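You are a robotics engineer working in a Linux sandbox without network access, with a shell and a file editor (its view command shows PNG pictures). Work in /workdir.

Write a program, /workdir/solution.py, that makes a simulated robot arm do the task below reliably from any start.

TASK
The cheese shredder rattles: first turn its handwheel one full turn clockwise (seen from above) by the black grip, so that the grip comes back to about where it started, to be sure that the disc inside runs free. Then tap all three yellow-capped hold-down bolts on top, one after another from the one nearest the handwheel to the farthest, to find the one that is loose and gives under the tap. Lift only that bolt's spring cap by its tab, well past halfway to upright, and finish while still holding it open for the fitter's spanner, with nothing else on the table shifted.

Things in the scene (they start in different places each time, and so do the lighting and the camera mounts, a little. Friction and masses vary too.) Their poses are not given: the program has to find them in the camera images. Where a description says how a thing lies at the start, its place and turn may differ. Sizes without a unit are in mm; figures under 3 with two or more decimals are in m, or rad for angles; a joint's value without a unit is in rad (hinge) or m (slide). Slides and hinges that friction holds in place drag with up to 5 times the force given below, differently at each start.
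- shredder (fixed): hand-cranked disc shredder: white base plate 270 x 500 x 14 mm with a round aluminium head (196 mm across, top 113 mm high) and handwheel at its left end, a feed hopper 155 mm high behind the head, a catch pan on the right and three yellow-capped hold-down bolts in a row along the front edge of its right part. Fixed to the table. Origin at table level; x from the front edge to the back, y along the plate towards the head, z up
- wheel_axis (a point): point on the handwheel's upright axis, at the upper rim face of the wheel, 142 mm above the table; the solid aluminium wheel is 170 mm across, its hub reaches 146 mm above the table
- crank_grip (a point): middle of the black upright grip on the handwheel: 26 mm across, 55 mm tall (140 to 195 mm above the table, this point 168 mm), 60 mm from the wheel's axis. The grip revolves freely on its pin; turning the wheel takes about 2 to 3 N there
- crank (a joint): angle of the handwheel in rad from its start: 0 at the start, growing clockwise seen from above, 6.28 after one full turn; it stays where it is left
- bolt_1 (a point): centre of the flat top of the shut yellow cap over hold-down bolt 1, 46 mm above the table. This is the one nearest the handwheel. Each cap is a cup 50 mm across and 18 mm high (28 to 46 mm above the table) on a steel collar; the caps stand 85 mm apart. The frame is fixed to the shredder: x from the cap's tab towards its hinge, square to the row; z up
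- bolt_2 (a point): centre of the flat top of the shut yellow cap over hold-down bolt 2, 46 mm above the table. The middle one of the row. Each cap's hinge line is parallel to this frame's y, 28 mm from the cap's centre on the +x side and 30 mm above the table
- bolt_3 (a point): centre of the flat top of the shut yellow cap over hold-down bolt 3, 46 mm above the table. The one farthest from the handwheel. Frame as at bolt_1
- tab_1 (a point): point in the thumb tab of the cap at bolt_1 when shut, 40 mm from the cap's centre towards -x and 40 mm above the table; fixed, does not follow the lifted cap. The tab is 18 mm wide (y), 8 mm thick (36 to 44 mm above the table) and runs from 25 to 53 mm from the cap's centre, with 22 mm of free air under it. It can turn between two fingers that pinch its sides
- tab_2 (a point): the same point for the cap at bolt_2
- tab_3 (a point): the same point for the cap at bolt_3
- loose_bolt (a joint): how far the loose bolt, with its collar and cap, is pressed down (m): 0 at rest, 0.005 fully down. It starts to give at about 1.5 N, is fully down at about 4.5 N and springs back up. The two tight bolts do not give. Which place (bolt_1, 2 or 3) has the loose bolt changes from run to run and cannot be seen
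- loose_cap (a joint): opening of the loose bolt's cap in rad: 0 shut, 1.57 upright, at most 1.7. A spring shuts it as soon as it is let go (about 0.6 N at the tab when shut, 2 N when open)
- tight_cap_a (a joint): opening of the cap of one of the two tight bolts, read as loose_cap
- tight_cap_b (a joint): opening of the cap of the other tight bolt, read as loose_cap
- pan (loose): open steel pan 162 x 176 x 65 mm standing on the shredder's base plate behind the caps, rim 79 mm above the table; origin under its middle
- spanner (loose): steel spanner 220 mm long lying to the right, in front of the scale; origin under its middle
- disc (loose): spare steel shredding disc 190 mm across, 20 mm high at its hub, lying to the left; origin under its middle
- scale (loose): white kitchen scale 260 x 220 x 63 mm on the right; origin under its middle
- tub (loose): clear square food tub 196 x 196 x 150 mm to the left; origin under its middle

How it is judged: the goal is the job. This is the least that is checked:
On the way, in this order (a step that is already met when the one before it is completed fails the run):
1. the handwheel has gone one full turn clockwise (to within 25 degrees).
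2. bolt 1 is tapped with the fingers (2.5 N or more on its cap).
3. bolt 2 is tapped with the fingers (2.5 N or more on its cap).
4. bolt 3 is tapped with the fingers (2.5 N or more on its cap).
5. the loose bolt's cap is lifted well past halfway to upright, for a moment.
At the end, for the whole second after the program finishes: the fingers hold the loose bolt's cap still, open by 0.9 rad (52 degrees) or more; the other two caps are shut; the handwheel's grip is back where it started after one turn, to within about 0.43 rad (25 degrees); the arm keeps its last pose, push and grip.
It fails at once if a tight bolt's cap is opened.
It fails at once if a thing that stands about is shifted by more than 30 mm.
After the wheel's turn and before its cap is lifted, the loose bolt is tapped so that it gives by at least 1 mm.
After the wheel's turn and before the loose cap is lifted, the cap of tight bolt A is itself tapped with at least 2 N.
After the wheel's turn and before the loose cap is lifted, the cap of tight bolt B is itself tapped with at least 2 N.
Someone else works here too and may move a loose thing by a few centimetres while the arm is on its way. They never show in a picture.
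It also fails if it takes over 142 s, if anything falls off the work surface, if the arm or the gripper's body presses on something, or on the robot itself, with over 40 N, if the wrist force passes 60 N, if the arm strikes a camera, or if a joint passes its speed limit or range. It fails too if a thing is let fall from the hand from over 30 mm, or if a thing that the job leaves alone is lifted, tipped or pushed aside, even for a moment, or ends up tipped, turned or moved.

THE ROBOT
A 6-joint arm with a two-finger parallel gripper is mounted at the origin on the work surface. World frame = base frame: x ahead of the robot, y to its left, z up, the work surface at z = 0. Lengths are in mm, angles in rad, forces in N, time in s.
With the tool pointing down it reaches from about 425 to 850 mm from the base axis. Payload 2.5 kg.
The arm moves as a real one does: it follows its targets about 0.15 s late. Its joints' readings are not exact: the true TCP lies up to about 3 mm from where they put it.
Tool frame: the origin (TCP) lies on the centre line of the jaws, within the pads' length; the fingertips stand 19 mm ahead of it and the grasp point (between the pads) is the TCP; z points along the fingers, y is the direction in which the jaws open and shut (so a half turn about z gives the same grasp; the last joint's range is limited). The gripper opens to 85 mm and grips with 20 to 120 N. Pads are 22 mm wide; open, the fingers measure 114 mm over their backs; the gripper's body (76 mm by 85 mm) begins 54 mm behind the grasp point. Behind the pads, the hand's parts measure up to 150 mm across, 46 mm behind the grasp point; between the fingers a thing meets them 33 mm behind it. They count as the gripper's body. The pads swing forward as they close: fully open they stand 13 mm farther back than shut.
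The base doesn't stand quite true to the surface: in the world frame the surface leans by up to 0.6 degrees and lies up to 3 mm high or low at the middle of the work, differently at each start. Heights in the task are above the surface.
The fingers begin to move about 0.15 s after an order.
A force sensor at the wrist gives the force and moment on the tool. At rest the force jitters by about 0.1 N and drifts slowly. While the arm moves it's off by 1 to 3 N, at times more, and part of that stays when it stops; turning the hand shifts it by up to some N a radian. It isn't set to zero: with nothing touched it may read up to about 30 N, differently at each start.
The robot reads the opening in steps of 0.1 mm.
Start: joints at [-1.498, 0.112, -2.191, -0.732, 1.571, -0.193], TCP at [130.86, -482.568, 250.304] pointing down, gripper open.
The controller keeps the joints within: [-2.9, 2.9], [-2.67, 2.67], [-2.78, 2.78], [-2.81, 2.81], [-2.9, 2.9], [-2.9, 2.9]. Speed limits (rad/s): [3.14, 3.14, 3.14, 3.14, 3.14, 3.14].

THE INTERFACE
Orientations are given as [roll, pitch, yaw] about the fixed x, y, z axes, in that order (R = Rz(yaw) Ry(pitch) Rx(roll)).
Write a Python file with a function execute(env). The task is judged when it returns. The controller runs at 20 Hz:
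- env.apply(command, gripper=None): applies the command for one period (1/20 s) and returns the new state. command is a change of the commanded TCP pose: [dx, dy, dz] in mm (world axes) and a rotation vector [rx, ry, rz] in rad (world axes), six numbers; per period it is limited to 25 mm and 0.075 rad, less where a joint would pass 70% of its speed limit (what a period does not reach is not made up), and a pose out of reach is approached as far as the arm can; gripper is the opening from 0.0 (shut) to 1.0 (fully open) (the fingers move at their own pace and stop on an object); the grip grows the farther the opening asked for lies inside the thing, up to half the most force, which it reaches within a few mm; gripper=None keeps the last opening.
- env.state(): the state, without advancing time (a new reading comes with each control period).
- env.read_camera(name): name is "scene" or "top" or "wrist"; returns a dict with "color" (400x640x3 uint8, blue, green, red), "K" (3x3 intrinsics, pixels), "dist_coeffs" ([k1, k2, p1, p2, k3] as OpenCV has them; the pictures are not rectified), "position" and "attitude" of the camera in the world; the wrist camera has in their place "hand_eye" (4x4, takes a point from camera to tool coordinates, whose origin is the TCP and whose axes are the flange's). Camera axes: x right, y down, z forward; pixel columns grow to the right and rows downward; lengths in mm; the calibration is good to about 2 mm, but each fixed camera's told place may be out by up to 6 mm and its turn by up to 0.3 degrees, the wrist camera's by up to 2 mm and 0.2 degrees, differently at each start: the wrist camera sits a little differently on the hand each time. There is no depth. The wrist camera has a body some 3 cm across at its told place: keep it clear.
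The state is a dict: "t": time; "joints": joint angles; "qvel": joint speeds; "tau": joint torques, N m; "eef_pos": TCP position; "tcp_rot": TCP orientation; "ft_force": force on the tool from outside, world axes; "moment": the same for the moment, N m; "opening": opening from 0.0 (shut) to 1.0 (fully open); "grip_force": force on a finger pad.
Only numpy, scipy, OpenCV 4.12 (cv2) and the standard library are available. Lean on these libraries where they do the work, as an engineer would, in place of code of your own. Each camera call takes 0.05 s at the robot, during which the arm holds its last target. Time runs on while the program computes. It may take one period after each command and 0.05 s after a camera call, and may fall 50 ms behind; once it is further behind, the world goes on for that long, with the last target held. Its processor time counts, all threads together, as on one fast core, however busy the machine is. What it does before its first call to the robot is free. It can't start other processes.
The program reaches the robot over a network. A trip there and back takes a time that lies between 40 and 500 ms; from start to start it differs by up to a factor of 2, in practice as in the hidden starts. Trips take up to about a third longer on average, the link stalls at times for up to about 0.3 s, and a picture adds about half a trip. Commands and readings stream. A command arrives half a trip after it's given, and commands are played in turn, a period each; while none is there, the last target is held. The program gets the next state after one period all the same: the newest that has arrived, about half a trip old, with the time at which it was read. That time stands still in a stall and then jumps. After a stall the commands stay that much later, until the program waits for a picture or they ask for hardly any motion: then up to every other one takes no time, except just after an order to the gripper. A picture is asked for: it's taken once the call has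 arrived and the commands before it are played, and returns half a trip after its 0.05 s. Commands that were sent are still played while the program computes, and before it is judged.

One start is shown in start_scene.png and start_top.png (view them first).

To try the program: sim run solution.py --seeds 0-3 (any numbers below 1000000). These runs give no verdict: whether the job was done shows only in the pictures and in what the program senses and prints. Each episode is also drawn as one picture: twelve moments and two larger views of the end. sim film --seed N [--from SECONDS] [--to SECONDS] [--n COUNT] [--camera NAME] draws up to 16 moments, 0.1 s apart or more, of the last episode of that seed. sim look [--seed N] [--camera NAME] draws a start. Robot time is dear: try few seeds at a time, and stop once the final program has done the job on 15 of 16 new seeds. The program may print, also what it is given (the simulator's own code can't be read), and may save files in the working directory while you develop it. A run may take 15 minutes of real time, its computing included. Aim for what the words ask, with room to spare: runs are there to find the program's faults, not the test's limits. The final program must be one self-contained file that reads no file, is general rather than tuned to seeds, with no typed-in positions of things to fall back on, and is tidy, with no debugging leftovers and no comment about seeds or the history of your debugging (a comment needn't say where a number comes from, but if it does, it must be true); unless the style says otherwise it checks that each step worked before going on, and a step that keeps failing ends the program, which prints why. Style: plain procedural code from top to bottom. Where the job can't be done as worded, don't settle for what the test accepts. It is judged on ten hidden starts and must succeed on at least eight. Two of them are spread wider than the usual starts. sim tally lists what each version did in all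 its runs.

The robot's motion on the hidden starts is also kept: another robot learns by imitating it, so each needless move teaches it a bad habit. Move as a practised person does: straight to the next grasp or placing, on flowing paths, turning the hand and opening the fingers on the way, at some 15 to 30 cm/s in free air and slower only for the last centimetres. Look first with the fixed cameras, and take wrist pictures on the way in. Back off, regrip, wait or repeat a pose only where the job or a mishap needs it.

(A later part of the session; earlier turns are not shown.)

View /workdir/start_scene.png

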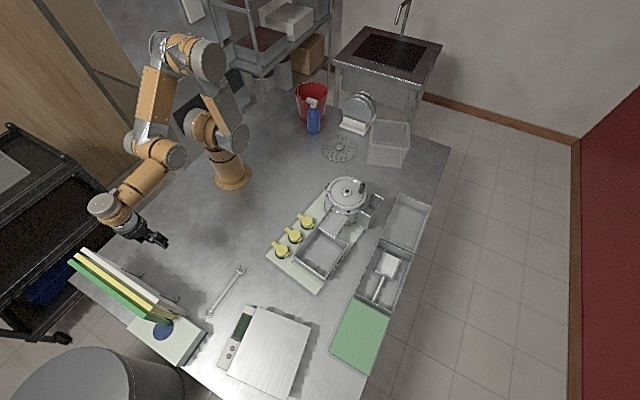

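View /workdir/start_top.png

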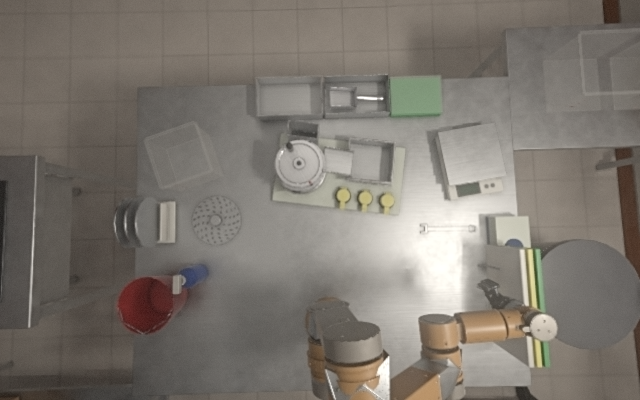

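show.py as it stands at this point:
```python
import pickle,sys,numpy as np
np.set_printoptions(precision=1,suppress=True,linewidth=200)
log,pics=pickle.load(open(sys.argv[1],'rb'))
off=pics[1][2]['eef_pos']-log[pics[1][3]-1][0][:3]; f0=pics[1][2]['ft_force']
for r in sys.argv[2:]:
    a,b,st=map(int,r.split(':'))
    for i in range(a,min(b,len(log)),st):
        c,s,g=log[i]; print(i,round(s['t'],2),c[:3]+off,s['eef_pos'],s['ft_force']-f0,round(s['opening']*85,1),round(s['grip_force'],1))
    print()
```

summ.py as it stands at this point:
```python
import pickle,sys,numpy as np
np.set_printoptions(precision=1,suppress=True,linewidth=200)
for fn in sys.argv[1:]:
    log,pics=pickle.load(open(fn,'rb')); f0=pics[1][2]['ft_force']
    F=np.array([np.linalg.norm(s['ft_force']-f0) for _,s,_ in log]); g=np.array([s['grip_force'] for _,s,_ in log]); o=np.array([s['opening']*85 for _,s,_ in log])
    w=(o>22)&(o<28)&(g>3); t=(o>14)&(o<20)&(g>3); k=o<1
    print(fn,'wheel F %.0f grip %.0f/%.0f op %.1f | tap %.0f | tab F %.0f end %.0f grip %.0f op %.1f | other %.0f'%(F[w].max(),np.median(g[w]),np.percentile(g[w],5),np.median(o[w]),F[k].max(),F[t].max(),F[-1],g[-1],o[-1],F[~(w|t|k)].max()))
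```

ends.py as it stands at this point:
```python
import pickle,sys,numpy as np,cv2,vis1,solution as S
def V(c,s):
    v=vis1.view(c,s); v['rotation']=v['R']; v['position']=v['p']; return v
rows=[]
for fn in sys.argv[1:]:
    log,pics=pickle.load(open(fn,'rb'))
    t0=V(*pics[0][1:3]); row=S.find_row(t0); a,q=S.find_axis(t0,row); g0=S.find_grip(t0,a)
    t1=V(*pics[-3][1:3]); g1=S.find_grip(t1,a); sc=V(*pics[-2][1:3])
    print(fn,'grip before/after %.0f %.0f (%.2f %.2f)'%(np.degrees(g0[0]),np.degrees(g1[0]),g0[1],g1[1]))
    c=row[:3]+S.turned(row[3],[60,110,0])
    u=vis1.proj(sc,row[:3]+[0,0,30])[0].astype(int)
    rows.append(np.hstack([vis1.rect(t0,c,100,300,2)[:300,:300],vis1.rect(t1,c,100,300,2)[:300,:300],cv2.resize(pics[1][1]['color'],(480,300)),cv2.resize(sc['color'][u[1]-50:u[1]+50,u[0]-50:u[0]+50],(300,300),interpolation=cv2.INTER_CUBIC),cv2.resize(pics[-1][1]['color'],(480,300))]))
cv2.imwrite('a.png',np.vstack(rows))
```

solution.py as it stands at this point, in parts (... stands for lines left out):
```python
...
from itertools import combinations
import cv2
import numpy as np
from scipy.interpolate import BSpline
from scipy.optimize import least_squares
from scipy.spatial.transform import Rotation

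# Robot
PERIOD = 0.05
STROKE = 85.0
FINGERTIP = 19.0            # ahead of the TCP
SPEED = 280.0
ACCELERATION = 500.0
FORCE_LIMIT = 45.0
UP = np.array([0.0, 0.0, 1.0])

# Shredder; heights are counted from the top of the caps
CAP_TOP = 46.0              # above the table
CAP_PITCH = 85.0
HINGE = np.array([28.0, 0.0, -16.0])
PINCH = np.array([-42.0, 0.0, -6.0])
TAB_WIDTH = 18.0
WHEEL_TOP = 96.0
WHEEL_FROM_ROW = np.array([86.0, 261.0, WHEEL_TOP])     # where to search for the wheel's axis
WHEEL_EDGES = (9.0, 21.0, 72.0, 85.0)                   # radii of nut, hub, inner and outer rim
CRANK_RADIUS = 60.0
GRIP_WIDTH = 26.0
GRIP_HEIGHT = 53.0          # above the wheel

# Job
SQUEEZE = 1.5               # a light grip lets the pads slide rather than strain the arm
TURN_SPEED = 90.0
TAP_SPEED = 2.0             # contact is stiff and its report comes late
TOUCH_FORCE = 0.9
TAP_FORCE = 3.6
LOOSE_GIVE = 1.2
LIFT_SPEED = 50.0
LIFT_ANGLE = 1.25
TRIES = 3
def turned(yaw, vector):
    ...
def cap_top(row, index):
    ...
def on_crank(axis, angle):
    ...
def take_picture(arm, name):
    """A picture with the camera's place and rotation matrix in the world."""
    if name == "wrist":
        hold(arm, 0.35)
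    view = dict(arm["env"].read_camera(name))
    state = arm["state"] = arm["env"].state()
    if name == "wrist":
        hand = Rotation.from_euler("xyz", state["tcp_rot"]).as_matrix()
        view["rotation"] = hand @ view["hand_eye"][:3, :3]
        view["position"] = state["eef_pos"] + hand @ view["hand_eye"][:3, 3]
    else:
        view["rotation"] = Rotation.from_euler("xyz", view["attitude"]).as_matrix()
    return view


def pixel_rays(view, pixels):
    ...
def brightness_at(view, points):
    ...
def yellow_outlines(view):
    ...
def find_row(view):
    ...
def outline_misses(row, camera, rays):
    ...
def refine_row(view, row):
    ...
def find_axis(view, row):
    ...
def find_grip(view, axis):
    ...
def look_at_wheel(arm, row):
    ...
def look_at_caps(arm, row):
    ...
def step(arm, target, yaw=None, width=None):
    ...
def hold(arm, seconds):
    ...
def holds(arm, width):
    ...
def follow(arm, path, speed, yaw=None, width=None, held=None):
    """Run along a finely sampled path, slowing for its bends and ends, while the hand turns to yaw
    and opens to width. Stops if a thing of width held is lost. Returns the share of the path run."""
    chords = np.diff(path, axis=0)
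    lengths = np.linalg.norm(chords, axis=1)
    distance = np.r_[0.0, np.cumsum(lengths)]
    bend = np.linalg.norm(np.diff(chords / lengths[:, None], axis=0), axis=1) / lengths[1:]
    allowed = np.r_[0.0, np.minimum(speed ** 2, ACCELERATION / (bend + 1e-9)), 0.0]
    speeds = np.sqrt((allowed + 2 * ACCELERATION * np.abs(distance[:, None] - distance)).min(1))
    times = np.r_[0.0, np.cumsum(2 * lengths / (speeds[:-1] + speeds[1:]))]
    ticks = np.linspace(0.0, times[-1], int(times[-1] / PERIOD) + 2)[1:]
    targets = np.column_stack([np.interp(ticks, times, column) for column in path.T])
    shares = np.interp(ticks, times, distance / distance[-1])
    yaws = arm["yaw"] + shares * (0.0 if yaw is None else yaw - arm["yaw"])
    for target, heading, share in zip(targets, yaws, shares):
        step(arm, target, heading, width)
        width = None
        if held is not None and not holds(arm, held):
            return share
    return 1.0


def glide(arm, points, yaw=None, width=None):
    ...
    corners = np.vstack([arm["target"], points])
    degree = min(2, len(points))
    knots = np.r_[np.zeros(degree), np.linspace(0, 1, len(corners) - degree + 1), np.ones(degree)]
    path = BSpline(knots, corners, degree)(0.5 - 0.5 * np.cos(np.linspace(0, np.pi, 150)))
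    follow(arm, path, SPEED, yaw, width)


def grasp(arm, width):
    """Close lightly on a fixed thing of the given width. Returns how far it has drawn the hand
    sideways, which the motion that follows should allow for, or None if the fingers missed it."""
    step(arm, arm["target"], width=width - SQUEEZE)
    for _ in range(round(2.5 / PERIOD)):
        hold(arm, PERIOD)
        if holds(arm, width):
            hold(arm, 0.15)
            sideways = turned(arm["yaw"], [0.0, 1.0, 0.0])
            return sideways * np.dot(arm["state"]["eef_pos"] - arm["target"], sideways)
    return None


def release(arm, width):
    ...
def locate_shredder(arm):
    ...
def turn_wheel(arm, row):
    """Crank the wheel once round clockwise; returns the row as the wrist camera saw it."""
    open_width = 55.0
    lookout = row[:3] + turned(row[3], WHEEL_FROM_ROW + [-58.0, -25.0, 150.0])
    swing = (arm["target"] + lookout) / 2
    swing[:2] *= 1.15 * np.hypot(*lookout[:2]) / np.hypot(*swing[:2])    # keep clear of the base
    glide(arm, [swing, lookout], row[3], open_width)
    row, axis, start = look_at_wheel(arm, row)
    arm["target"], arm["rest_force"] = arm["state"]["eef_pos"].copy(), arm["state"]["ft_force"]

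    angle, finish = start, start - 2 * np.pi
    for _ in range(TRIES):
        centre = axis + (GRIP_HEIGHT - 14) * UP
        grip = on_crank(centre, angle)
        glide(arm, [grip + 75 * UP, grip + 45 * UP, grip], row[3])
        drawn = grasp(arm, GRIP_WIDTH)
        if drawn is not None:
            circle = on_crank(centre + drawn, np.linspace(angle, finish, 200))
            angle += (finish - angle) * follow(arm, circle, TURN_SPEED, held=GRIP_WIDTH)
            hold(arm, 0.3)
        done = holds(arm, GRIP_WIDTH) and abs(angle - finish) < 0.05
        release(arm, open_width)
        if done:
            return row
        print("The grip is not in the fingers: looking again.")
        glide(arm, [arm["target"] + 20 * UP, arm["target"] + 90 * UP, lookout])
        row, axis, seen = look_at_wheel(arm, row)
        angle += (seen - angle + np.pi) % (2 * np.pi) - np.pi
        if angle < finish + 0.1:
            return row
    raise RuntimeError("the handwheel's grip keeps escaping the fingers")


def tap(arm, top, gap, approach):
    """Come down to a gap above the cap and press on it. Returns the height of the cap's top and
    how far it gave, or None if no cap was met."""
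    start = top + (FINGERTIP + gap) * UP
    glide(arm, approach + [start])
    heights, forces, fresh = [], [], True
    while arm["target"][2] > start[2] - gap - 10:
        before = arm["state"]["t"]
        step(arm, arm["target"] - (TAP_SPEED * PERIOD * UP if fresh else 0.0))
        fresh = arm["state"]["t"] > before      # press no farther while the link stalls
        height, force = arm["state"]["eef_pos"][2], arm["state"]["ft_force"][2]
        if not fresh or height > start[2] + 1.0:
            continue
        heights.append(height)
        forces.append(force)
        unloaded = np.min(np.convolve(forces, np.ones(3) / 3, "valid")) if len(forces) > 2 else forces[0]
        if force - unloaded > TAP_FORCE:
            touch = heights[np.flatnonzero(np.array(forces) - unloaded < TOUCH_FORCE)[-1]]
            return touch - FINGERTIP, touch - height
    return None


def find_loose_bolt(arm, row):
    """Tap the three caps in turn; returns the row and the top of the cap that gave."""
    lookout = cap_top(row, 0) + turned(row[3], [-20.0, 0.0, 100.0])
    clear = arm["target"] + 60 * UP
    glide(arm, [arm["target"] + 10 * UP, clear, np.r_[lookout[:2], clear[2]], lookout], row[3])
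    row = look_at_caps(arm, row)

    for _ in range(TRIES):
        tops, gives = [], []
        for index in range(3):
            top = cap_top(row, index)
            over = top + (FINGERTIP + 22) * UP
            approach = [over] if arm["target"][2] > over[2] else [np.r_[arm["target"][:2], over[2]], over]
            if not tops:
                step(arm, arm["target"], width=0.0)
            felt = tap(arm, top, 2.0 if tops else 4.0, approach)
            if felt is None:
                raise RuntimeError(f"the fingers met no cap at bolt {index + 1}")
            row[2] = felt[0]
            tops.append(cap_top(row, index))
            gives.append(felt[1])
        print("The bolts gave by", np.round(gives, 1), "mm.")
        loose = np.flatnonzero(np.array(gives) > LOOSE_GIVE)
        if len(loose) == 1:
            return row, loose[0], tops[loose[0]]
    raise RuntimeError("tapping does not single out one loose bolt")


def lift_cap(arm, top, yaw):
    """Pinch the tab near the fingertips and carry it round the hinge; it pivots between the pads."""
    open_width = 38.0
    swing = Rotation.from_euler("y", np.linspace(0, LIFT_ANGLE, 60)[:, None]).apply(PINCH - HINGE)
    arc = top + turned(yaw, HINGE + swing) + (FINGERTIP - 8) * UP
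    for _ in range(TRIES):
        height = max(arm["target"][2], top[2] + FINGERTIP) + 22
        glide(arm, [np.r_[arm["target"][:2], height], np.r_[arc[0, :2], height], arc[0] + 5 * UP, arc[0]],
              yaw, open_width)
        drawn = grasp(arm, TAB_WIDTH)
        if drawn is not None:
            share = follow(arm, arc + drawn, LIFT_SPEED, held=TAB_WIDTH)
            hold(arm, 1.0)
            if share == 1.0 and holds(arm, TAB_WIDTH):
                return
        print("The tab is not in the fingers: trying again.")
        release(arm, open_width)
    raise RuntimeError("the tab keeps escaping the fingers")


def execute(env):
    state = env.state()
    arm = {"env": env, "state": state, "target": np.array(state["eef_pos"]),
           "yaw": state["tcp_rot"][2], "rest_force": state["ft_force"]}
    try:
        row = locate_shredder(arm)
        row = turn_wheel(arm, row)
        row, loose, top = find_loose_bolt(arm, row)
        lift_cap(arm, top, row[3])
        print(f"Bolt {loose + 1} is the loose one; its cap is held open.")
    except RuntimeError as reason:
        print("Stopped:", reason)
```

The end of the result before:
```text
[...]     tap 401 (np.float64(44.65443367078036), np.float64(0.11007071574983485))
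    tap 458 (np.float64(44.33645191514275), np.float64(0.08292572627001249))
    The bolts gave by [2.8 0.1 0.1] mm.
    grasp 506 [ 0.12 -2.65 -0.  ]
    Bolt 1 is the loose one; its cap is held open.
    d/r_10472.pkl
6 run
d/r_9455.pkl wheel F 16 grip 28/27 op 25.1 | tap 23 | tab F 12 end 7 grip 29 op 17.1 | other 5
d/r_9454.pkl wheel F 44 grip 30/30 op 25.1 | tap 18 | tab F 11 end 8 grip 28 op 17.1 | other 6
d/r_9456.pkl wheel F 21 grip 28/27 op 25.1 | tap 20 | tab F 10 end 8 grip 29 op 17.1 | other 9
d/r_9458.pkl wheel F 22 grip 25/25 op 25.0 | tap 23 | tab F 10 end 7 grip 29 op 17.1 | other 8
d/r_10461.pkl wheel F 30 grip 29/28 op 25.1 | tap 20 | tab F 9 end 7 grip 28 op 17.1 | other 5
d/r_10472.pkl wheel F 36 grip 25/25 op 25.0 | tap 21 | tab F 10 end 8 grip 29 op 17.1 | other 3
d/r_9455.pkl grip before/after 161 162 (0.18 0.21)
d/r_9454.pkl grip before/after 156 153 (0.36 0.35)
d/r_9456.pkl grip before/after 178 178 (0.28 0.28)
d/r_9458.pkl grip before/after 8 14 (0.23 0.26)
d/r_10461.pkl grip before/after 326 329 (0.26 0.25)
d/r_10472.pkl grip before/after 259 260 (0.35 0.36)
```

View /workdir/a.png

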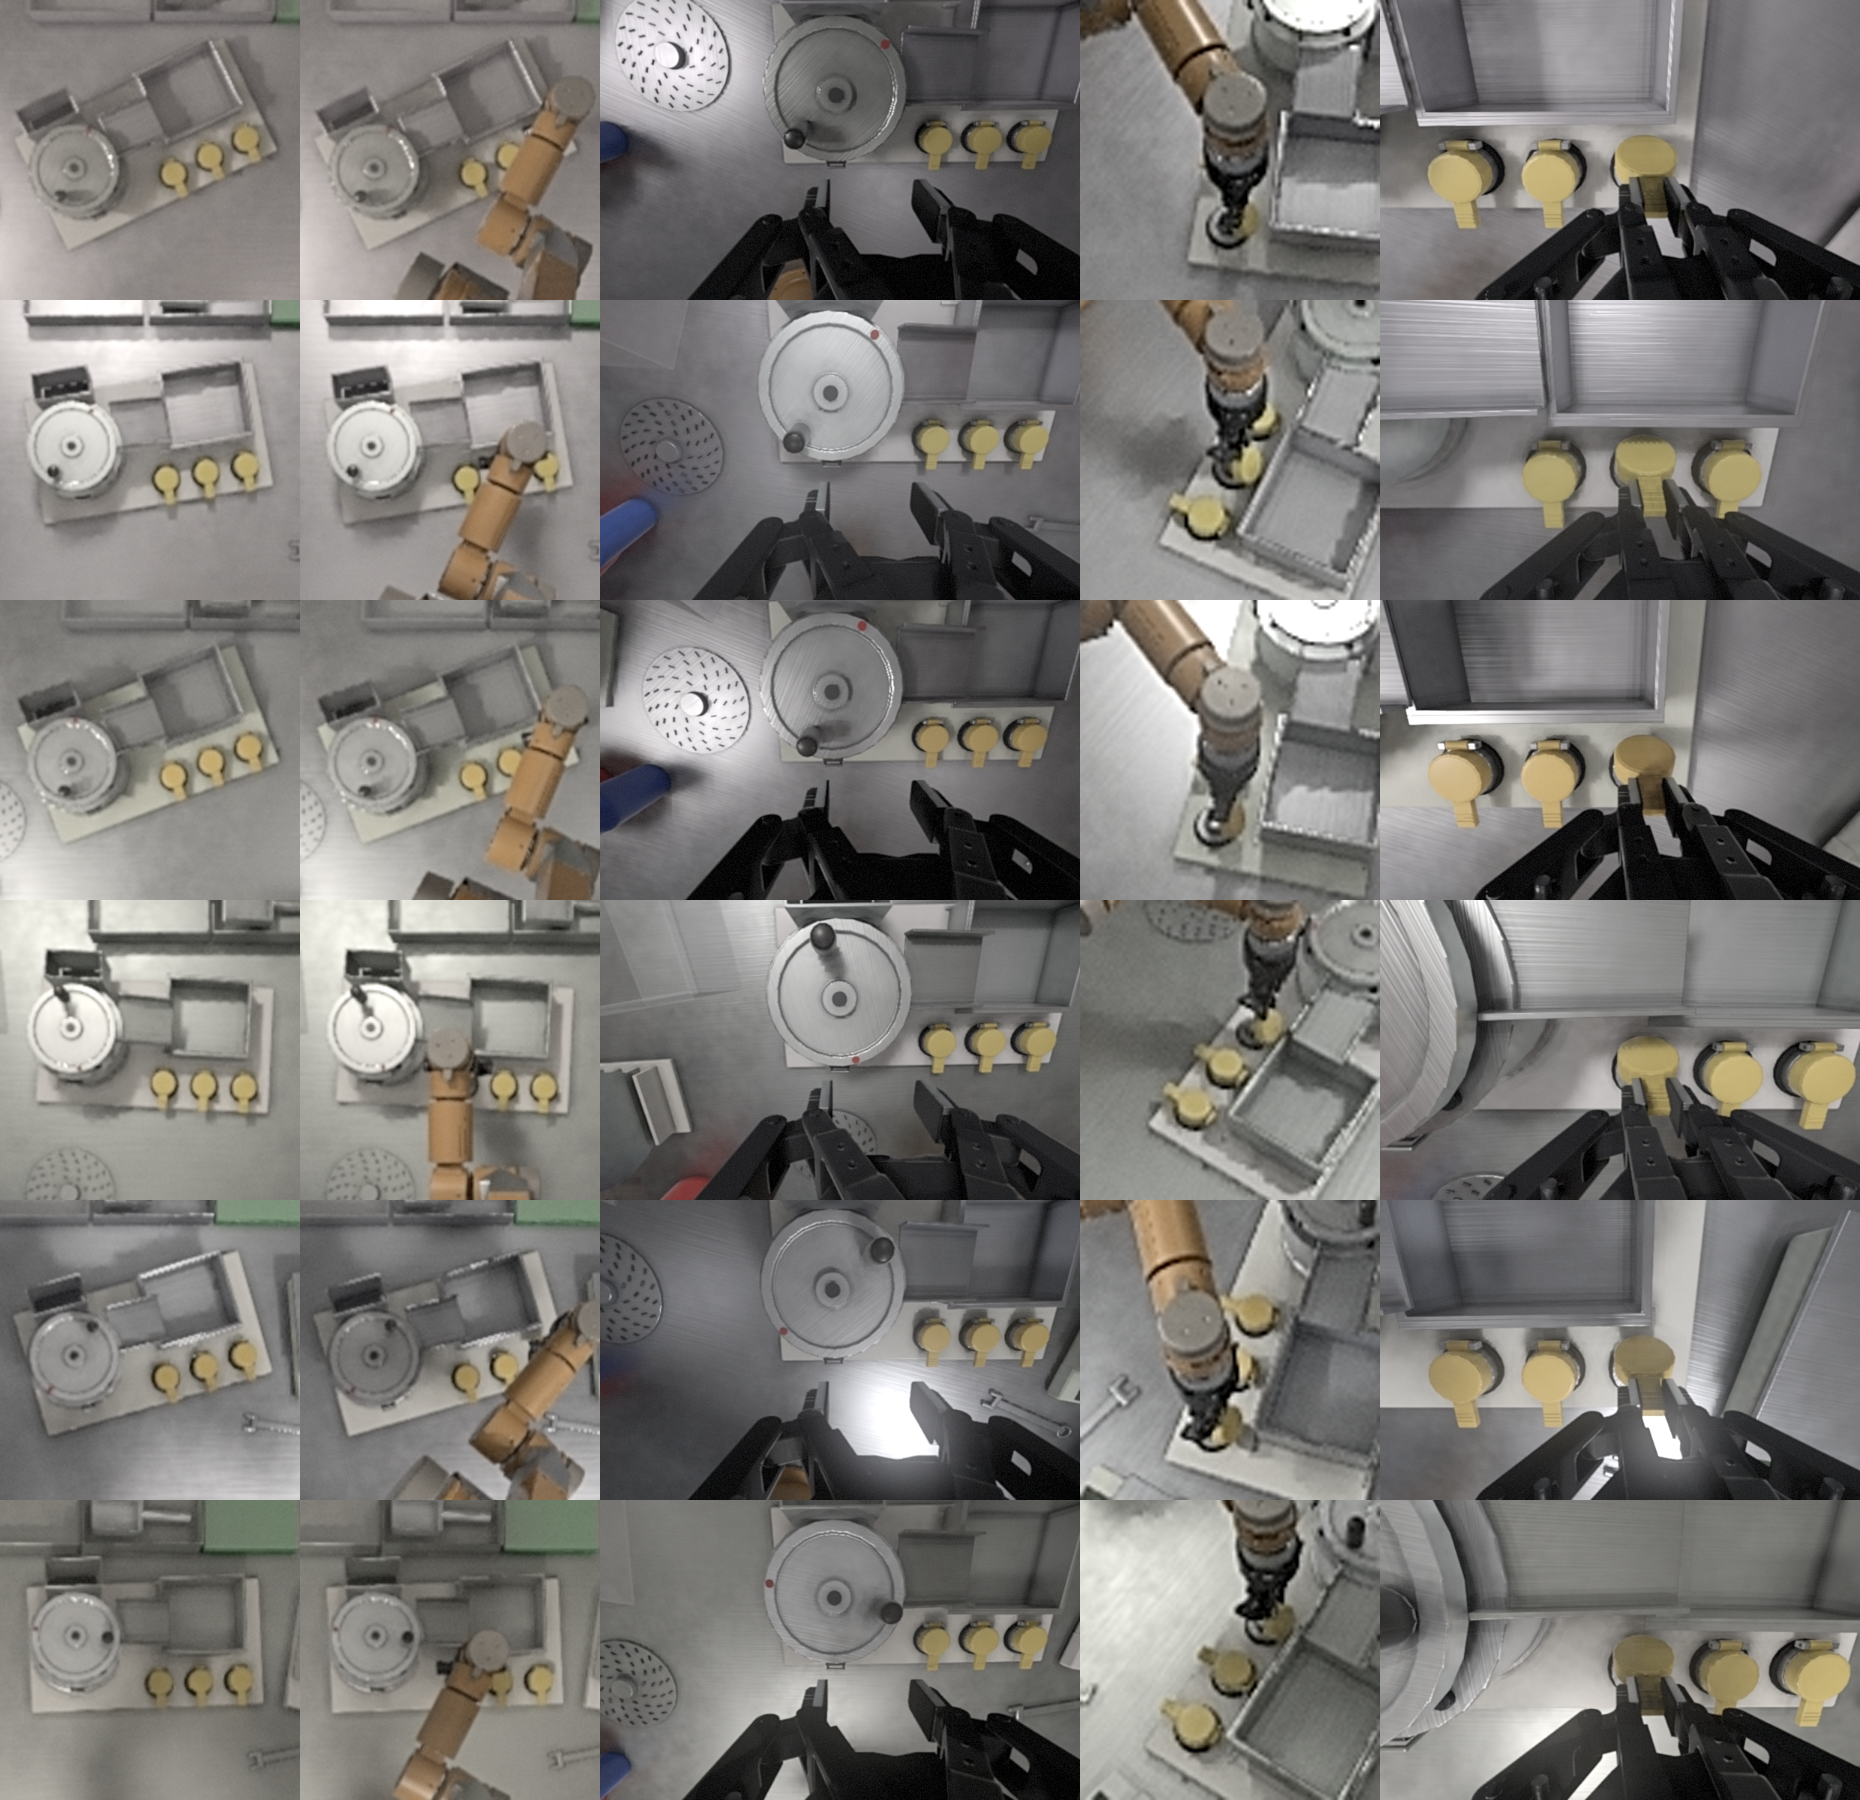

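```bash
cd /workdir; python3 show.py d/r_9454.pkl 108:222:3;python3 show.py d/r_10472.pkl 106:220:3; python3 show.py d/r_9455.pkl 112:222:4
```

```text
108 6.36 [460.9 175.8 179.8] [461.4 175.7 180.2] [ 0.9 -4.9  2.8] 28.1 3.5
111 6.5 [460.9 175.8 179.8] [461.9 175.5 180.6] [ 3.7 -3.5 -0.1] 25.1 29.6
114 6.66 [463.8 180.2 179.8] [461.9 175.5 180.6] [ 4.2 -3.4  1. ] 25.1 29.6
117 6.8 [472.1 190.3 179.8] [461.9 175.5 180.6] [ 4.1 -3.5  1.2] 25.1 29.6
120 6.96 [482.6 198.6 179.8] [461.9 175.5 180.6] [ 3.  -3.7  2.2] 25.1 29.7
123 7.09 [494.7 204.4 179.8] [464.5 179.4 180.6] [-0.1 -4.4  5.1] 25.1 30.0
126 7.25 [507.7 207.3 179.8] [473.  189.4 180.7] [ 0.7 -4.5  6. ] 25.1 30.1
129 7.41 [521.1 207.3 179.8] [484.2 197.7 180.7] [ 0.1 -6.2  8.3] 25.1 30.2
132 7.56 [534.1 204.3 179.8] [496.5 203.  180.9] [-1.6 -8.1 10.5] 25.1 30.5
135 7.7 [546.2 198.5 179.8] [508.8 205.5 181. ] [ -2.2 -10.9  12.1] 25.1 30.8
138 7.83 [556.6 190.1 179.8] [520.5 205.4 181. ] [ -4.1 -14.2  14.5] 25.1 31.2
141 8.0 [565.  179.7 179.8] [534.9 202.1 181.1] [ -9.1 -15.2  18.2] 25.1 31.7
144 8.13 [570.8 167.6 179.8] [545.4 197.1 181.1] [-12.8 -15.4  21.1] 25.1 32.0
147 8.31 [573.8 154.6 179.8] [557.2 187.8 181. ] [-20.4 -15.8  26.3] 25.1 32.5
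150 8.46 [573.9 141.2 179.8] [564.9 178.3 181. ] [-25.7 -13.3  30.5] 25.1 32.8
153 8.6 [571.  128.2 179.8] [569.9 168.9 181. ] [-27.8  -8.3  31. ] 25.1 32.6
156 8.76 [565.2 116.1 179.8] [573.3 157.6 181. ] [-26.7  -2.5  31.7] 25.1 32.5
159 8.91 [557.  105.6 179.8] [574.3 145.8 181.1] [-12.2   3.4  21.9] 25.1 31.5
162 9.05 [546.6  97.1 179.8] [572.7 132.9 181.1] [ 2.1  2.7 12. ] 25.1 30.4
165 9.2 [534.6  91.2 179.8] [567.9 119.1 181.1] [ 8.6 -0.7  7.4] 25.1 29.9
168 9.34 [521.6  88.1 179.8] [560.5 107.6 181. ] [ 9.6 -3.5  5.1] 25.1 29.9
171 9.5 [508.2  88.  179.8] [549.7  97.2 180.9] [ 9.2 -7.3  4.8] 25.1 30.0
174 9.57 [495.1  90.8 179.8] [544.5  93.8 180.8] [ 8.8 -8.3  4.9] 25.1 30.1
177 9.79 [483.   96.4 179.8] [525.2  86.5 180.6] [  6.  -12.1   5.9] 25.1 30.4
180 9.96 [472.4 104.6 179.8] [513.9  85.5 180.5] [  4.3 -11.8   6.3] 25.1 30.5
183 10.09 [463.9 115.  179.8] [503.4  86.5 180.4] [  1.2 -11.9   7.9] 25.1 30.6
186 10.26 [457.9 126.9 179.8] [489.3  91.  180.3] [ -3.  -13.2  10. ] 25.1 30.9
189 10.41 [454.7 139.9 179.8] [477.8  98.  180.2] [ -8.  -14.6  14.6] 25.1 31.4
192 10.56 [454.5 153.3 179.8] [468.2 107.5 180.1] [-14.7 -16.3  19.6] 25.1 32.0
195 10.7 [457.2 166.4 179.8] [461.  118.7 180. ] [-23.1 -15.6  27.5] 25.1 32.8
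198 10.85 [460.5 174.4 179.8] [455.9 133.4 180. ] [-28.3  -9.2  32.3] 25.1 32.9
201 11.0 [461.  175.4 179.8] [454.3 148.5 180.3] [-10.   -2.4  11.2] 25.1 30.6
204 11.15 [461.  175.4 179.8] [456.3 161.6 180.4] [-2.5 -2.5  7.4] 25.1 30.1
207 11.29 [461.  175.4 179.8] [459.9 171.5 180.5] [ 1.  -2.9  4. ] 25.1 29.8
210 11.45 [461.  175.4 179.8] [461.7 175.  180.5] [ 2.2 -4.1  5.3] 25.1 29.9
213 11.57 [461.  175.4 182.2] [461.8 175.2 180.5] [ 2.2 -4.3  5.3] 25.1 30.0
216 11.74 [461.  175.4 194.8] [460.  176.5 178.8] [-0.3  1.5 -0.5] 33.4 0.0
219 11.91 [461.  175.4 212.9] [459.9 176.5 178.5] [-0.1 -0.1 -0.3] 54.8 0.0

106 6.39 [581.3 -44.7 177.3] [581.9 -47.9 178.9] [  1.4 -10.9  -0.9] 26.9 5.4
109 6.53 [581.3 -44.7 177.3] [581.9 -48.7 179. ] [-1.4 -8.3  3.4] 25.1 25.2
112 6.67 [576.1 -47.3 177.3] [581.9 -48.6 179. ] [-0.9 -9.1  3.2] 25.1 25.2
115 6.79 [564.1 -42.3 177.3] [581.9 -48.6 179. ] [-1.1 -8.7  3.1] 25.1 25.2
118 6.99 [553.2 -34.5 177.3] [581.9 -48.6 179. ] [-1.3 -8.5  3.1] 25.1 25.2
121 7.11 [544.3 -24.5 177.3] [581.6 -48.9 179. ] [ 3.9 -2.8  3.9] 25.0 25.0
124 7.29 [537.8 -12.8 177.3] [571.6 -46.1 179. ] [ 3.2 -1.3  5.8] 25.0 25.1
127 7.42 [534.1   0.1 177.3] [562.2 -41.6 179. ] [ 2.9 -3.1  6.4] 25.0 25.1
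130 7.57 [533.3  13.4 177.3] [551.9 -33.7 179.1] [ 1.4 -4.5  6.3] 25.0 25.2
133 7.71 [535.5  26.6 177.3] [544.  -24.3 179.1] [-1.5 -5.9  8.5] 25.0 25.4
136 7.88 [540.6  39.  177.3] [537.6 -12.2 179.1] [-6.8 -6.8 12.4] 25.0 26.0
139 8.03 [548.3  49.9 177.3] [534.3   0.4 179. ] [-17.   -6.5  19.6] 25.1 27.0
142 8.19 [558.2  58.9 177.3] [533.8  16.8 179.1] [-18.7  -2.   20.7] 25.1 26.9
145 8.34 [569.9  65.4 177.3] [537.3  31.5 179.2] [-13.9   1.1  16.2] 25.0 26.2
148 8.49 [582.7  69.2 177.3] [543.7  43.9 179.3] [-10.3   2.6  12.3] 25.0 25.7
151 8.62 [596.1  70.1 177.3] [550.9  52.7 179.3] [-7.5  2.4 11. ] 25.0 25.5
154 8.78 [609.3  68.  177.3] [562.   61.4 179.3] [-6.6  1.8  8.5] 25.0 25.4
157 8.93 [621.7  63.  177.3] [574.9  67.3 179.3] [-4.5  1.6  9.1] 25.0 25.3
160 9.08 [632.7  55.4 177.3] [588.   69.9 179.3] [-5.1  1.   8.6] 25.0 25.3
163 9.22 [641.7  45.5 177.3] [600.6  69.6 179.3] [-3.2  0.3  8. ] 25.0 25.3
166 9.34 [648.3  33.9 177.3] [610.6  67.6 179.2] [-4.8 -1.5 10. ] 25.0 25.4
169 9.53 [652.2  21.1 177.3] [625.4  60.8 179.1] [-5.6 -2.2 10.8] 25.0 25.5
172 9.68 [653.2   7.7 177.3] [635.7  52.4 179.1] [-7.1 -1.6 11.8] 25.0 25.7
175 9.82 [651.1  -5.5 177.3] [643.9  42.2 179. ] [-9.8 -1.8 13.7] 25.0 25.8
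178 9.98 [646.2 -17.9 177.3] [649.8  30.  179. ] [-10.8  -0.4  14. ] 25.0 26.0
181 10.13 [638.7 -29.  177.3] [652.7  17.8 178.9] [-10.    3.   13.9] 25.0 25.9
184 10.29 [628.9 -38.1 177.3] [653.    4.7 178.9] [-12.1   5.1  16.7] 25.0 26.1
187 10.44 [617.3 -44.8 177.3] [650.5  -7.7 178.8] [-5.6  5.  14.3] 25.0 25.8
190 10.58 [604.5 -48.8 177.3] [645.3 -19.4 178.9] [ 0.4  5.2 10.2] 25.0 25.4
193 10.72 [591.2 -49.8 177.3] [637.7 -30.  178.9] [3.5 2.6 7.5] 25.0 25.1
196 10.85 [582.6 -48.9 177.3] [629.2 -37.8 178.9] [4.4 0.7 6.3] 25.0 25.0
199 11.02 [581.5 -48.7 177.3] [616.1 -45.4 178.9] [ 3.7 -1.2  5.9] 25.0 25.0
202 11.18 [581.5 -48.7 177.3] [601.6 -49.4 178.9] [ 4.4 -2.4  5.9] 25.0 25.0
205 11.33 [581.5 -48.7 177.3] [589.2 -49.9 178.9] [ 2.8 -3.9  5.6] 25.0 25.0
208 11.49 [581.5 -48.7 177.3] [583.7 -49.3 178.9] [ 2.5 -3.1  5.9] 25.0 25.0
211 11.64 [581.5 -48.7 179.7] [583.1 -49.2 178.9] [ 2.6 -3.   6.1] 25.0 25.1
214 11.78 [581.5 -48.7 192.5] [583.1 -49.2 178.9] [ 2.8 -2.9  6.3] 25.0 25.1
217 11.93 [581.5 -48.7 211.6] [581.  -48.3 176.6] [ 0.2 -1.1  0. ] 44.4 0.0

112 6.65 [411.8 175.2 181.9] [413.5 173.2 183. ] [ 5.6 -7.6 -0.3] 25.1 27.1
116 6.85 [413.9 175.3 181.9] [413.5 173.2 183. ] [ 4.8 -7.5  1.1] 25.1 27.1
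120 7.05 [422.2 189.1 181.9] [413.5 173.2 183. ] [ 4.9 -7.5  0.9] 25.1 27.1
124 7.26 [435.3 201.1 181.9] [413.7 173.2 183. ] [-0.7 -7.   6. ] 25.1 27.5
128 7.46 [451.4 208.8 181.9] [418.3 182.3 182.9] [-9.2 -4.2 11. ] 25.1 27.9
132 7.64 [469.  211.4 181.9] [428.3 195.1 182.8] [-8.7 -1.6 10. ] 25.1 27.9
136 7.85 [486.6 208.8 181.9] [443.4 205.9 182.8] [-8.1 -0.7  9.6] 25.1 27.9
140 8.01 [502.6 201.1 181.9] [456.7 210.6 182.8] [-8.7 -0.5  9.9] 25.1 27.9
144 8.25 [515.7 189.  181.9] [477.9 211.7 182.8] [-7.6 -1.1 11.2] 25.1 27.9
148 8.43 [524.7 173.6 181.9] [492.7 207.8 182.8] [-9.2 -0.2 11.3] 25.1 28.0
152 8.64 [528.7 156.2 181.9] [508.7 198.1 182.8] [-9.2  1.4 12.3] 25.1 28.1
156 8.84 [527.5 138.5 181.9] [520.  185.4 182.9] [-7.1  6.4 10.1] 25.1 28.0
160 9.05 [521.1 121.9 181.9] [527.4 169.2 183. ] [1.1 8.9 3.9] 25.1 27.5
164 9.23 [510.1 107.8 181.9] [530.  152.8 183. ] [3.7 8.1 6.1] 25.1 27.7
168 9.45 [495.5  97.7 181.9] [526.8 132.9 183.2] [9.5 5.6 2.2] 25.1 27.2
172 9.65 [478.6  92.2 181.9] [518.3 116.3 183.2] [9.3 2.9 2.7] 25.1 27.2
176 9.85 [460.8  92.  181.9] [505.4 103.5 183.3] [8.8 1.1 2.5] 25.1 27.2
180 10.05 [443.7  97.  181.9] [489.4  95.1 183.3] [ 8.8 -0.5  1.6] 25.1 27.2
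184 10.25 [428.8 106.8 181.9] [471.8  92.  183.3] [ 7.6 -2.2  1.4] 25.1 27.2
188 10.41 [417.5 120.5 181.9] [457.9  93.1 183.3] [ 7.6 -0.2  0.8] 25.1 27.2
192 10.65 [410.7 137.  181.9] [438.3 101.  183.3] [ 7.4 -2.3 -0.7] 25.1 27.1
196 10.85 [409.  154.7 181.9] [425.1 112.3 183.2] [ 6.8 -4.6  0.9] 25.1 27.2
200 11.05 [412.  170.5 181.9] [415.9 126.6 183.1] [ 1.4 -7.1  5.5] 25.1 27.7
204 11.25 [412.9 172.9 181.9] [410.7 143.7 183.1] [-1.1 -7.8  4.6] 25.1 27.6
208 11.44 [412.9 172.9 181.9] [410.9 161.2 183. ] [-8.6 -6.2 10.3] 25.1 28.1
212 11.65 [412.9 172.9 181.9] [413.2 171.1 182.9] [-7.  -4.8 10. ] 25.1 28.0
216 11.83 [412.9 172.9 184.3] [413.5 171.8 182.9] [-6.9 -5.1  9.5] 25.1 28.0
220 12.04 [412.9 172.9 203.9] [412.9 172.9 182.3] [-0.5 -0.5 -0.1] 35.9 0.0
```

```bash
cd /workdir; python3 - <<'E'
s=open('solution.py').read()
def rep(a,b):
    global s
    assert s.count(a)==1,a
    s=s.replace(a,b)
rep('FORCE_LIMIT = 45.0\n','FORCE_LIMIT = 55.0\nYIELD = 0.06                # mm/s per N with which the hand gives way to a thing it holds\n')
rep('TURN_SPEED = 90.0','TURN_SPEED = 80.0')
rep('''and opens to width. Stops if a thing of width held is lost. Returns the share of the path run."""''',
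'''and opens to width. With a thing of width held in the fingers, the path yields to the force
    from it, and the run stops if it is lost. Returns the share of the path that was run."""''')
rep('''    for target, heading, share in zip(targets, yaws, shares):
        step(arm, target, heading, width)
        width = None
        if held is not None and not holds(arm, held):
            return share
''','''    shift = np.zeros(3)
    for target, heading, share in zip(targets, yaws, shares):
        step(arm, target + shift, heading, width)
        width = None
        if held is not None:
            if not holds(arm, held):
                return share
            shift += YIELD * PERIOD * (arm["state"]["ft_force"] - arm["rest_force"])
''')
rep('''Returns how far it has drawn the hand
    sideways, which the motion that follows should allow for, or None if the fingers missed it."""''','''Returns how far that has drawn the hand
    sideways and up, for the next motion to allow for, or None if the fingers missed it."""''')
rep('''            sideways = turned(arm["yaw"], [0.0, 1.0, 0.0])
            return sideways * np.dot(arm["state"]["eef_pos"] - arm["target"], sideways)
''','''            drawn = turned(-arm["yaw"], arm["state"]["eef_pos"] - arm["target"])
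            return turned(arm["yaw"], drawn * [0.0, 1.0, 1.0])
''')
rep('''    if name == "wrist":
        hand =''','''    arm["rest_force"] = state["ft_force"]
    if name == "wrist":
        hand =''')
rep('''    """A picture with the camera's place and rotation matrix in the world."""''','''    """A picture from rest, with the camera's place and rotation matrix; also zeroes the force."""''')
rep('''    arm["target"], arm["rest_force"] = arm["state"]["eef_pos"].copy(), arm["state"]["ft_force"]
''','''    arm["target"] = np.array(arm["state"]["eef_pos"])   # by now the arm has settled on its target
''')
open('solution.py','w').write(s)
E
cat solution.py wrap.txt > dev.py; sim run dev.py --seeds 108,136,129,1 > out.txt; grep -E 'seed.*ran|peaks|grasp|gave|Bolt|Stop|again' out.txt; F=$(grep -o 'd/r_.*pkl' out.txt); python3 summ.py $F; python3 ends.py $F; python3 show.py $(echo $F|cut -d' ' -f1) 108:232:4
```

```text
seed 108: ran (32.62 s, 0.05 s of it while the program computed)
  peaks (forces smoothed over 0.04 s; joint_speed as a share of its limit): {'wrist_N': 26.66, 'joint_speed': 0.28}
    grasp 112 [ 0.08 -0.47  0.83]
    The bolts gave by [0.2 2.8 0.1] mm.
    grasp 509 [ 0.22 -1.27  0.99]
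    Bolt 2 is the loose one; its cap is held open.
seed 136: ran (33.73 s)
  peaks (forces smoothed over 0.04 s; joint_speed as a share of its limit): {'wrist_N': 24.73, 'joint_speed': 0.24}
    grasp 110 [ 0.19 -4.01  1.68]
    The bolts gave by [2.9 0.1 0.1] mm.
    grasp 518 [ 0.12 -2.69  1.15]
    Bolt 1 is the loose one; its cap is held open.
seed 129: ran (33.67 s)
  peaks (forces smoothed over 0.04 s; joint_speed as a share of its limit): {'wrist_N': 25.62, 'joint_speed': 0.26}
    grasp 111 [ 0.6  -2.1   1.36]
    The bolts gave by [0.1 0.1 3.1] mm.
    grasp 512 [ 0.46 -1.58  1.43]
    Bolt 3 is the loose one; its cap is held open.
seed 1: ran (33.88 s, 0.05 s of it while the program computed)
  peaks (forces smoothed over 0.04 s; joint_speed as a share of its limit): {'wrist_N': 31.17, 'joint_speed': 0.29}
    grasp 117 [ 0.7  -2.96  1.45]
    The bolts gave by [3.  0.1 0.1] mm.
    grasp 534 [ 0.53 -2.25  1.44]
    Bolt 1 is the loose one; its cap is held open.
d/r_14725.pkl wheel F 27 grip 30/29 op 25.1 | tap 18 | tab F 10 end 8 grip 28 op 17.1 | other 6
d/r_14729.pkl wheel F 12 grip 25/24 op 25.0 | tap 25 | tab F 11 end 7 grip 28 op 17.1 | other 8
d/r_14727.pkl wheel F 27 grip 29/28 op 25.1 | tap 20 | tab F 10 end 6 grip 28 op 17.1 | other 5
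d/r_14731.pkl wheel F 32 grip 24/23 op 25.0 | tap 18 | tab F 11 end 7 grip 28 op 17.1 | other 7
d/r_14725.pkl grip before/after 156 157 (0.36 0.37)
d/r_14729.pkl grip before/after 259 258 (0.35 0.37)
d/r_14727.pkl grip before/after 326 326 (0.26 0.25)
d/r_14731.pkl grip before/after 337 339 (0.24 0.24)
108 6.36 [460.9 175.8 179.8] [461.4 175.7 180.2] [ 0.9 -4.9  2.8] 28.1 3.5
112 6.56 [461.5 176.3 180.6] [462.  175.5 180.6] [ 3.7 -3.5  1.3] 25.1 29.7
116 6.73 [468.6 186.5 180.6] [461.9 175.5 180.6] [ 4.2 -3.5  1.2] 25.1 29.6
120 6.96 [480.4 197.  180.6] [461.9 175.5 180.6] [ 3.3 -3.6  1.1] 25.1 29.6
124 7.16 [494.6 204.2 180.6] [466.6 182.3 180.6] [ 0.1 -3.7  1.8] 25.1 29.6
128 7.36 [510.1 207.3 180.6] [478.  193.6 180.8] [ 0.9 -5.3  3.3] 25.1 29.7
132 7.56 [525.9 206.3 180.7] [491.8 201.3 180.9] [-1.3 -6.8  5.5] 25.1 30.0
136 7.73 [541.  201.1 180.8] [505.2 204.9 181. ] [-2.  -8.7  7.6] 25.1 30.2
140 7.95 [554.1 192.1 180.9] [522.1 205.2 181.1] [ -4.8 -12.1  10.1] 25.1 30.7
144 8.13 [564.4 180.  181. ] [536.  201.6 181.1] [ -7.8 -12.1  12.5] 25.1 31.0
148 8.35 [571.1 165.5 181.2] [550.5 193.4 181.2] [-12.7 -12.4  16.4] 25.1 31.3
152 8.56 [573.9 149.8 181.4] [561.5 182.6 181.2] [-16.3  -9.2  18. ] 25.1 31.4
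156 8.76 [572.4 133.9 181.6] [568.7 170.7 181.2] [-15.5  -3.8  16.8] 25.1 31.0
160 8.96 [566.8 118.9 181.8] [573.1 157.  181.2] [-10.6   1.5  14.6] 25.1 30.7
164 9.15 [557.6 106.  181.9] [573.8 141.8 181.3] [5.5 3.8 2.9] 25.1 29.6
168 9.34 [545.5  95.9 181.9] [570.2 125.1 181.3] [12.6 -0.7 -2.9] 25.1 29.2
172 9.56 [531.3  89.3 181.8] [561.3 108.7 181.1] [12.6 -5.5 -4.1] 25.1 29.3
176 9.75 [515.7  86.6 181.8] [550.1  97.5 181. ] [ 8.6 -7.4 -2.8] 25.1 29.5
180 9.96 [500.1  88.2 181.8] [538.5  90.6 180.9] [ 8.  -7.3 -2.6] 25.1 29.6
184 10.15 [485.3  93.8 181.7] [525.1  86.4 180.7] [ 5.5 -8.5 -1.6] 25.1 29.7
188 10.35 [472.6 103.1 181.7] [509.2  85.5 180.6] [ 2.  -9.2 -0.3] 25.1 29.8
192 10.56 [462.7 115.4 181.7] [493.   89.1 180.5] [ 0.5 -6.7 -0.6] 25.1 29.7
196 10.76 [456.4 129.9 181.7] [479.   96.7 180.4] [-0.1 -5.3  0.1] 25.1 29.8
200 10.95 [454.2 145.5 181.7] [467.8 107.2 180.3] [-1.3 -5.6  0.6] 25.1 29.8
204 11.15 [456.1 161.2 181.7] [459.3 120.9 180.3] [-1.8 -4.4  1.6] 25.1 29.8
208 11.36 [460.4 172.7 181.7] [454.4 137.4 180.5] [  9.9  -2.3 -12.2] 25.1 28.9
212 11.53 [461.  173.7 181.7] [453.9 149.8 180.6] [ 12.9  -3.9 -18.5] 25.1 28.9
216 11.74 [461.  173.7 181.7] [457.3 165.7 180.7] [  8.9  -5.2 -13. ] 25.1 29.4
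220 11.95 [461.  173.7 181.7] [460.1 172.2 180.7] [  7.1  -6.1 -11.4] 25.1 29.6
224 12.14 [461.  173.7 187.1] [460.3 172.5 180.7] [  6.8  -6.2 -11.6] 25.1 29.6
228 12.35 [461.  173.7 209.7] [460.6 175.2 181.9] [-0.4  0.4 -0.5] 49.4 0.0
```

```bash
cd /workdir; cat > base.py <<'E'
import pickle,glob,numpy as np
out=[]
for fn in glob.glob('d/r_*'):
    log,pics=pickle.load(open(fn,'rb')); off=pics[1][2]['eef_pos']-log[pics[1][3]-1][0][:3]
    c=np.array([l[0][:3] for l in log])+off; dz=np.r_[0,np.diff(c[:,2])]; z=np.array([l[1]['eef_pos'][2] for l in log]); f=np.array([l[1]['ft_force'][2] for l in log])
    idx=np.flatnonzero(abs(dz+.1)<1e-6)
    for seg in np.split(idx,np.flatnonzero(np.diff(idx)>12)+1):
        k=[i for i in range(seg[0],seg[-1]+1) if z[i]<=c[seg[0]-1,2]+1]
        F=f[k]; u=np.convolve(F,np.ones(3)/3,'valid').min(); t=np.flatnonzero(F-u<.9)[-1]
        free=np.median(F[max(0,t-9):t-1]); out.append((free-u,t,F[-1]-free,f[k[-1]:k[-1]+18].max()-free))
out=np.array(out); np.set_printoptions(precision=2,suppress=True); print(len(out)); print(np.percentile(out,[0,10,50,90,100],axis=0))
E
python3 base.py
python3 - <<'E'
s=open('/workdir/solution.py').read()
def rep(a,b):
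    global s
    assert s.count(a)==1,a
    s=s.replace(a,b)
a=s.index('def lift_cap'); b=s.index('def execute')
s=s[:a]+'''def lift_cap(arm, row, index):
    """Pinch the tab near the fingertips and carry it round the hinge; it pivots between the pads."""
    open_width = 38.0
    swing = Rotation.from_euler("y", np.linspace(0, LIFT_ANGLE, 60)[:, None]).apply(PINCH - HINGE)
    for _ in range(TRIES):
        arc = cap_top(row, index) + turned(row[3], HINGE + swing) + (FINGERTIP - 8) * UP
        glide(arm, hop(arm, arc[0], row[2] + FINGERTIP + 22) + [arc[0] + 5 * UP, arc[0]], row[3], open_width)
        drawn = grasp(arm, TAB_WIDTH)
        if drawn is not None:
            share = follow(arm, arc + drawn, LIFT_SPEED, held=TAB_WIDTH)
            hold(arm, 1.0)
            if share == 1.0 and holds(arm, TAB_WIDTH):
                return
        print("The tab is not in the fingers: looking again.")
        release(arm, open_width)
        glide(arm, [arm["target"] + 30 * UP, cap_top(row, index) + turned(row[3], CAP_LOOKOUT)])
        seen = look_at_caps(arm, row)
        row = np.r_[seen[:2], row[2], seen[3]]
    raise RuntimeError("the tab keeps escaping the fingers")


'''+s[b:]
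a=s.index('def find_loose_bolt'); b=s.index('def lift_cap')
s=s[:a]+'''def find_loose_bolt(arm, row):
    """Tap the three caps in turn; returns the row, at the height felt at the loose bolt, and its index."""
    lookout = cap_top(row, 0) + turned(row[3], CAP_LOOKOUT)
    glide(arm, [arm["target"] + 10 * UP] + hop(arm, lookout, arm["target"][2] + 60) + [lookout], row[3])
    row = look_at_caps(arm, row)

    for _ in range(TRIES):
        heights, gives = [], []
        for index in range(3):
            height, give = tap(arm, cap_top(row, index), 2.0 if index else 4.0)
            row[2] = height
            heights.append(height)
            gives.append(give)
        print("The bolts gave by", np.round(gives, 1), "mm.")
        loose = np.flatnonzero(np.array(gives) > LOOSE_GIVE)
        if len(loose) == 1:
            row[2] = heights[loose[0]]
            return row, loose[0]
    raise RuntimeError("tapping does not single out one loose bolt")


'''+s[b:]
rep('''def tap(arm, top, gap, approach):
    """Come down to a gap above the cap and press on it. Returns the height of the cap's top and
    how far it gave, or None if no cap was met."""
    start = top + (FINGERTIP + gap) * UP
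    glide(arm, approach + [start])
''','''def tap(arm, top, gap):
    """Come down with shut fingers to a gap above the cap, then press on it slowly. Returns the
    height of the cap's top and how far it gave."""
    start = top + (FINGERTIP + gap) * UP
    glide(arm, hop(arm, start, top[2] + FINGERTIP + 22) + [start], width=0.0)
''')
rep('''touch - height
    return None
''','''touch - height
    raise RuntimeError("the fingers met no cap where one was seen")
''')
rep('''def grasp(''','''def hop(arm, goal, height):
    """The corners of a way to the goal that crosses over at this height or higher."""
    rise = [np.r_[arm["target"][:2], height]] if arm["target"][2] < height else []
    return rise + [np.r_[goal[:2], height]]


def grasp(''')
rep('''        row, loose, top = find_loose_bolt(arm, row)
        lift_cap(arm, top, row[3])''','''        row, loose = find_loose_bolt(arm, row)
        lift_cap(arm, row, loose)''')
rep("WHEEL_FROM_ROW + [-58.0, -25.0, 150.0]","WHEEL_FROM_ROW + WHEEL_LOOKOUT")
rep("# Job\n","# Job\nWHEEL_LOOKOUT = np.array([-58.0, -25.0, 150.0])     # from the axis: camera above it, fingers clear of it\nCAP_LOOKOUT = np.array([-20.0, 0.0, 100.0])         # from a cap\n")
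open('/workdir/solution.py','w').write(s)
E
cat > fault.txt <<'E'

_step=step; _n={'wheel':0,'tab':0}
def step(arm,target,yaw=None,width=None):
    for k,w,at in (('wheel',GRIP_WIDTH,40),('tab',TAB_WIDTH,25)):
        if holds(arm,w):
            _n[k]+=1
            if _n[k]==at: width=w+3; print('fault',k)
    _step(arm,target,yaw,width)
E
cat solution.py fault.txt wrap.txt > devf.py; sim run devf.py --seeds 5 | tee out.txt;  F=$(grep -o 'd/r_.*pkl' out.txt); python3 summ.py $F; python3 ends.py $F
```

```text
45
[[ 0.06 18.    3.05  3.53]
 [ 0.09 20.    3.17  3.72]
 [ 0.32 25.    3.66 14.61]
 [ 0.51 44.8   4.52 19.42]
 [ 0.82 64.    5.09 20.59]]
seed 5: ran (45.85 s)
  peaks (forces smoothed over 0.04 s; joint_speed as a share of its limit): {'wrist_N': 29.17, 'joint_speed': 0.27}
  printed:
    find_row 0 [485.47  32.23  46.     0.07]
    refine_row 84 [490.88  34.61  42.11   0.08]
    find_axis 84 (array([556.21, 301.23, 138.11]), 0.6334043145179749)
    find_grip 84 (np.float64(3.490658503988659), np.float32(0.42740667))
    grasp 123 [ 0.03 -0.37  1.01]
    fault wheel
    The grip is not in the fingers: looking again.
    refine_row 218 [490.67  34.19  41.85   0.08]
    find_axis 218 (array([556.29, 301.54, 137.85]), 0.6304254531860352)
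    find_grip 218 (np.float64(1.2828170002158321), np.float32(0.5686353))
    grasp 267 [ 0.14 -1.82  1.39]
    refine_row 389 [490.51  35.91  44.91   0.08]
    tap 468 (np.float64(46.47279546062572), np.float64(2.813179626734886))
    tap 529 (np.float64(45.73757285529892), np.float64(0.10263219243009303))
    tap 589 (np.float64(45.00490934875148), np.float64(0.10644185308603937))
    The bolts gave by [2.8 0.1 0.1] mm.
    grasp 636 [ 0.05 -0.58  0.36]
    fault tab
    The tab is not in the fingers: looking again.
    refine_row 714 [490.72  35.87  45.51   0.08]
    grasp 749 [ 0.04 -0.53  0.45]
    Bolt 1 is the loose one; its cap is held open.
    d/r_17814.pkl
seed 5 drawn, picture: /workdir/pics/film_20_5.png
1 run
d/r_17814.pkl wheel F 24 grip 28/27 op 25.1 | tap 19 | tab F 11 end 8 grip 29 op 17.1 | other 30
d/r_17814.pkl grip before/after 203 204 (0.30 0.27)
```

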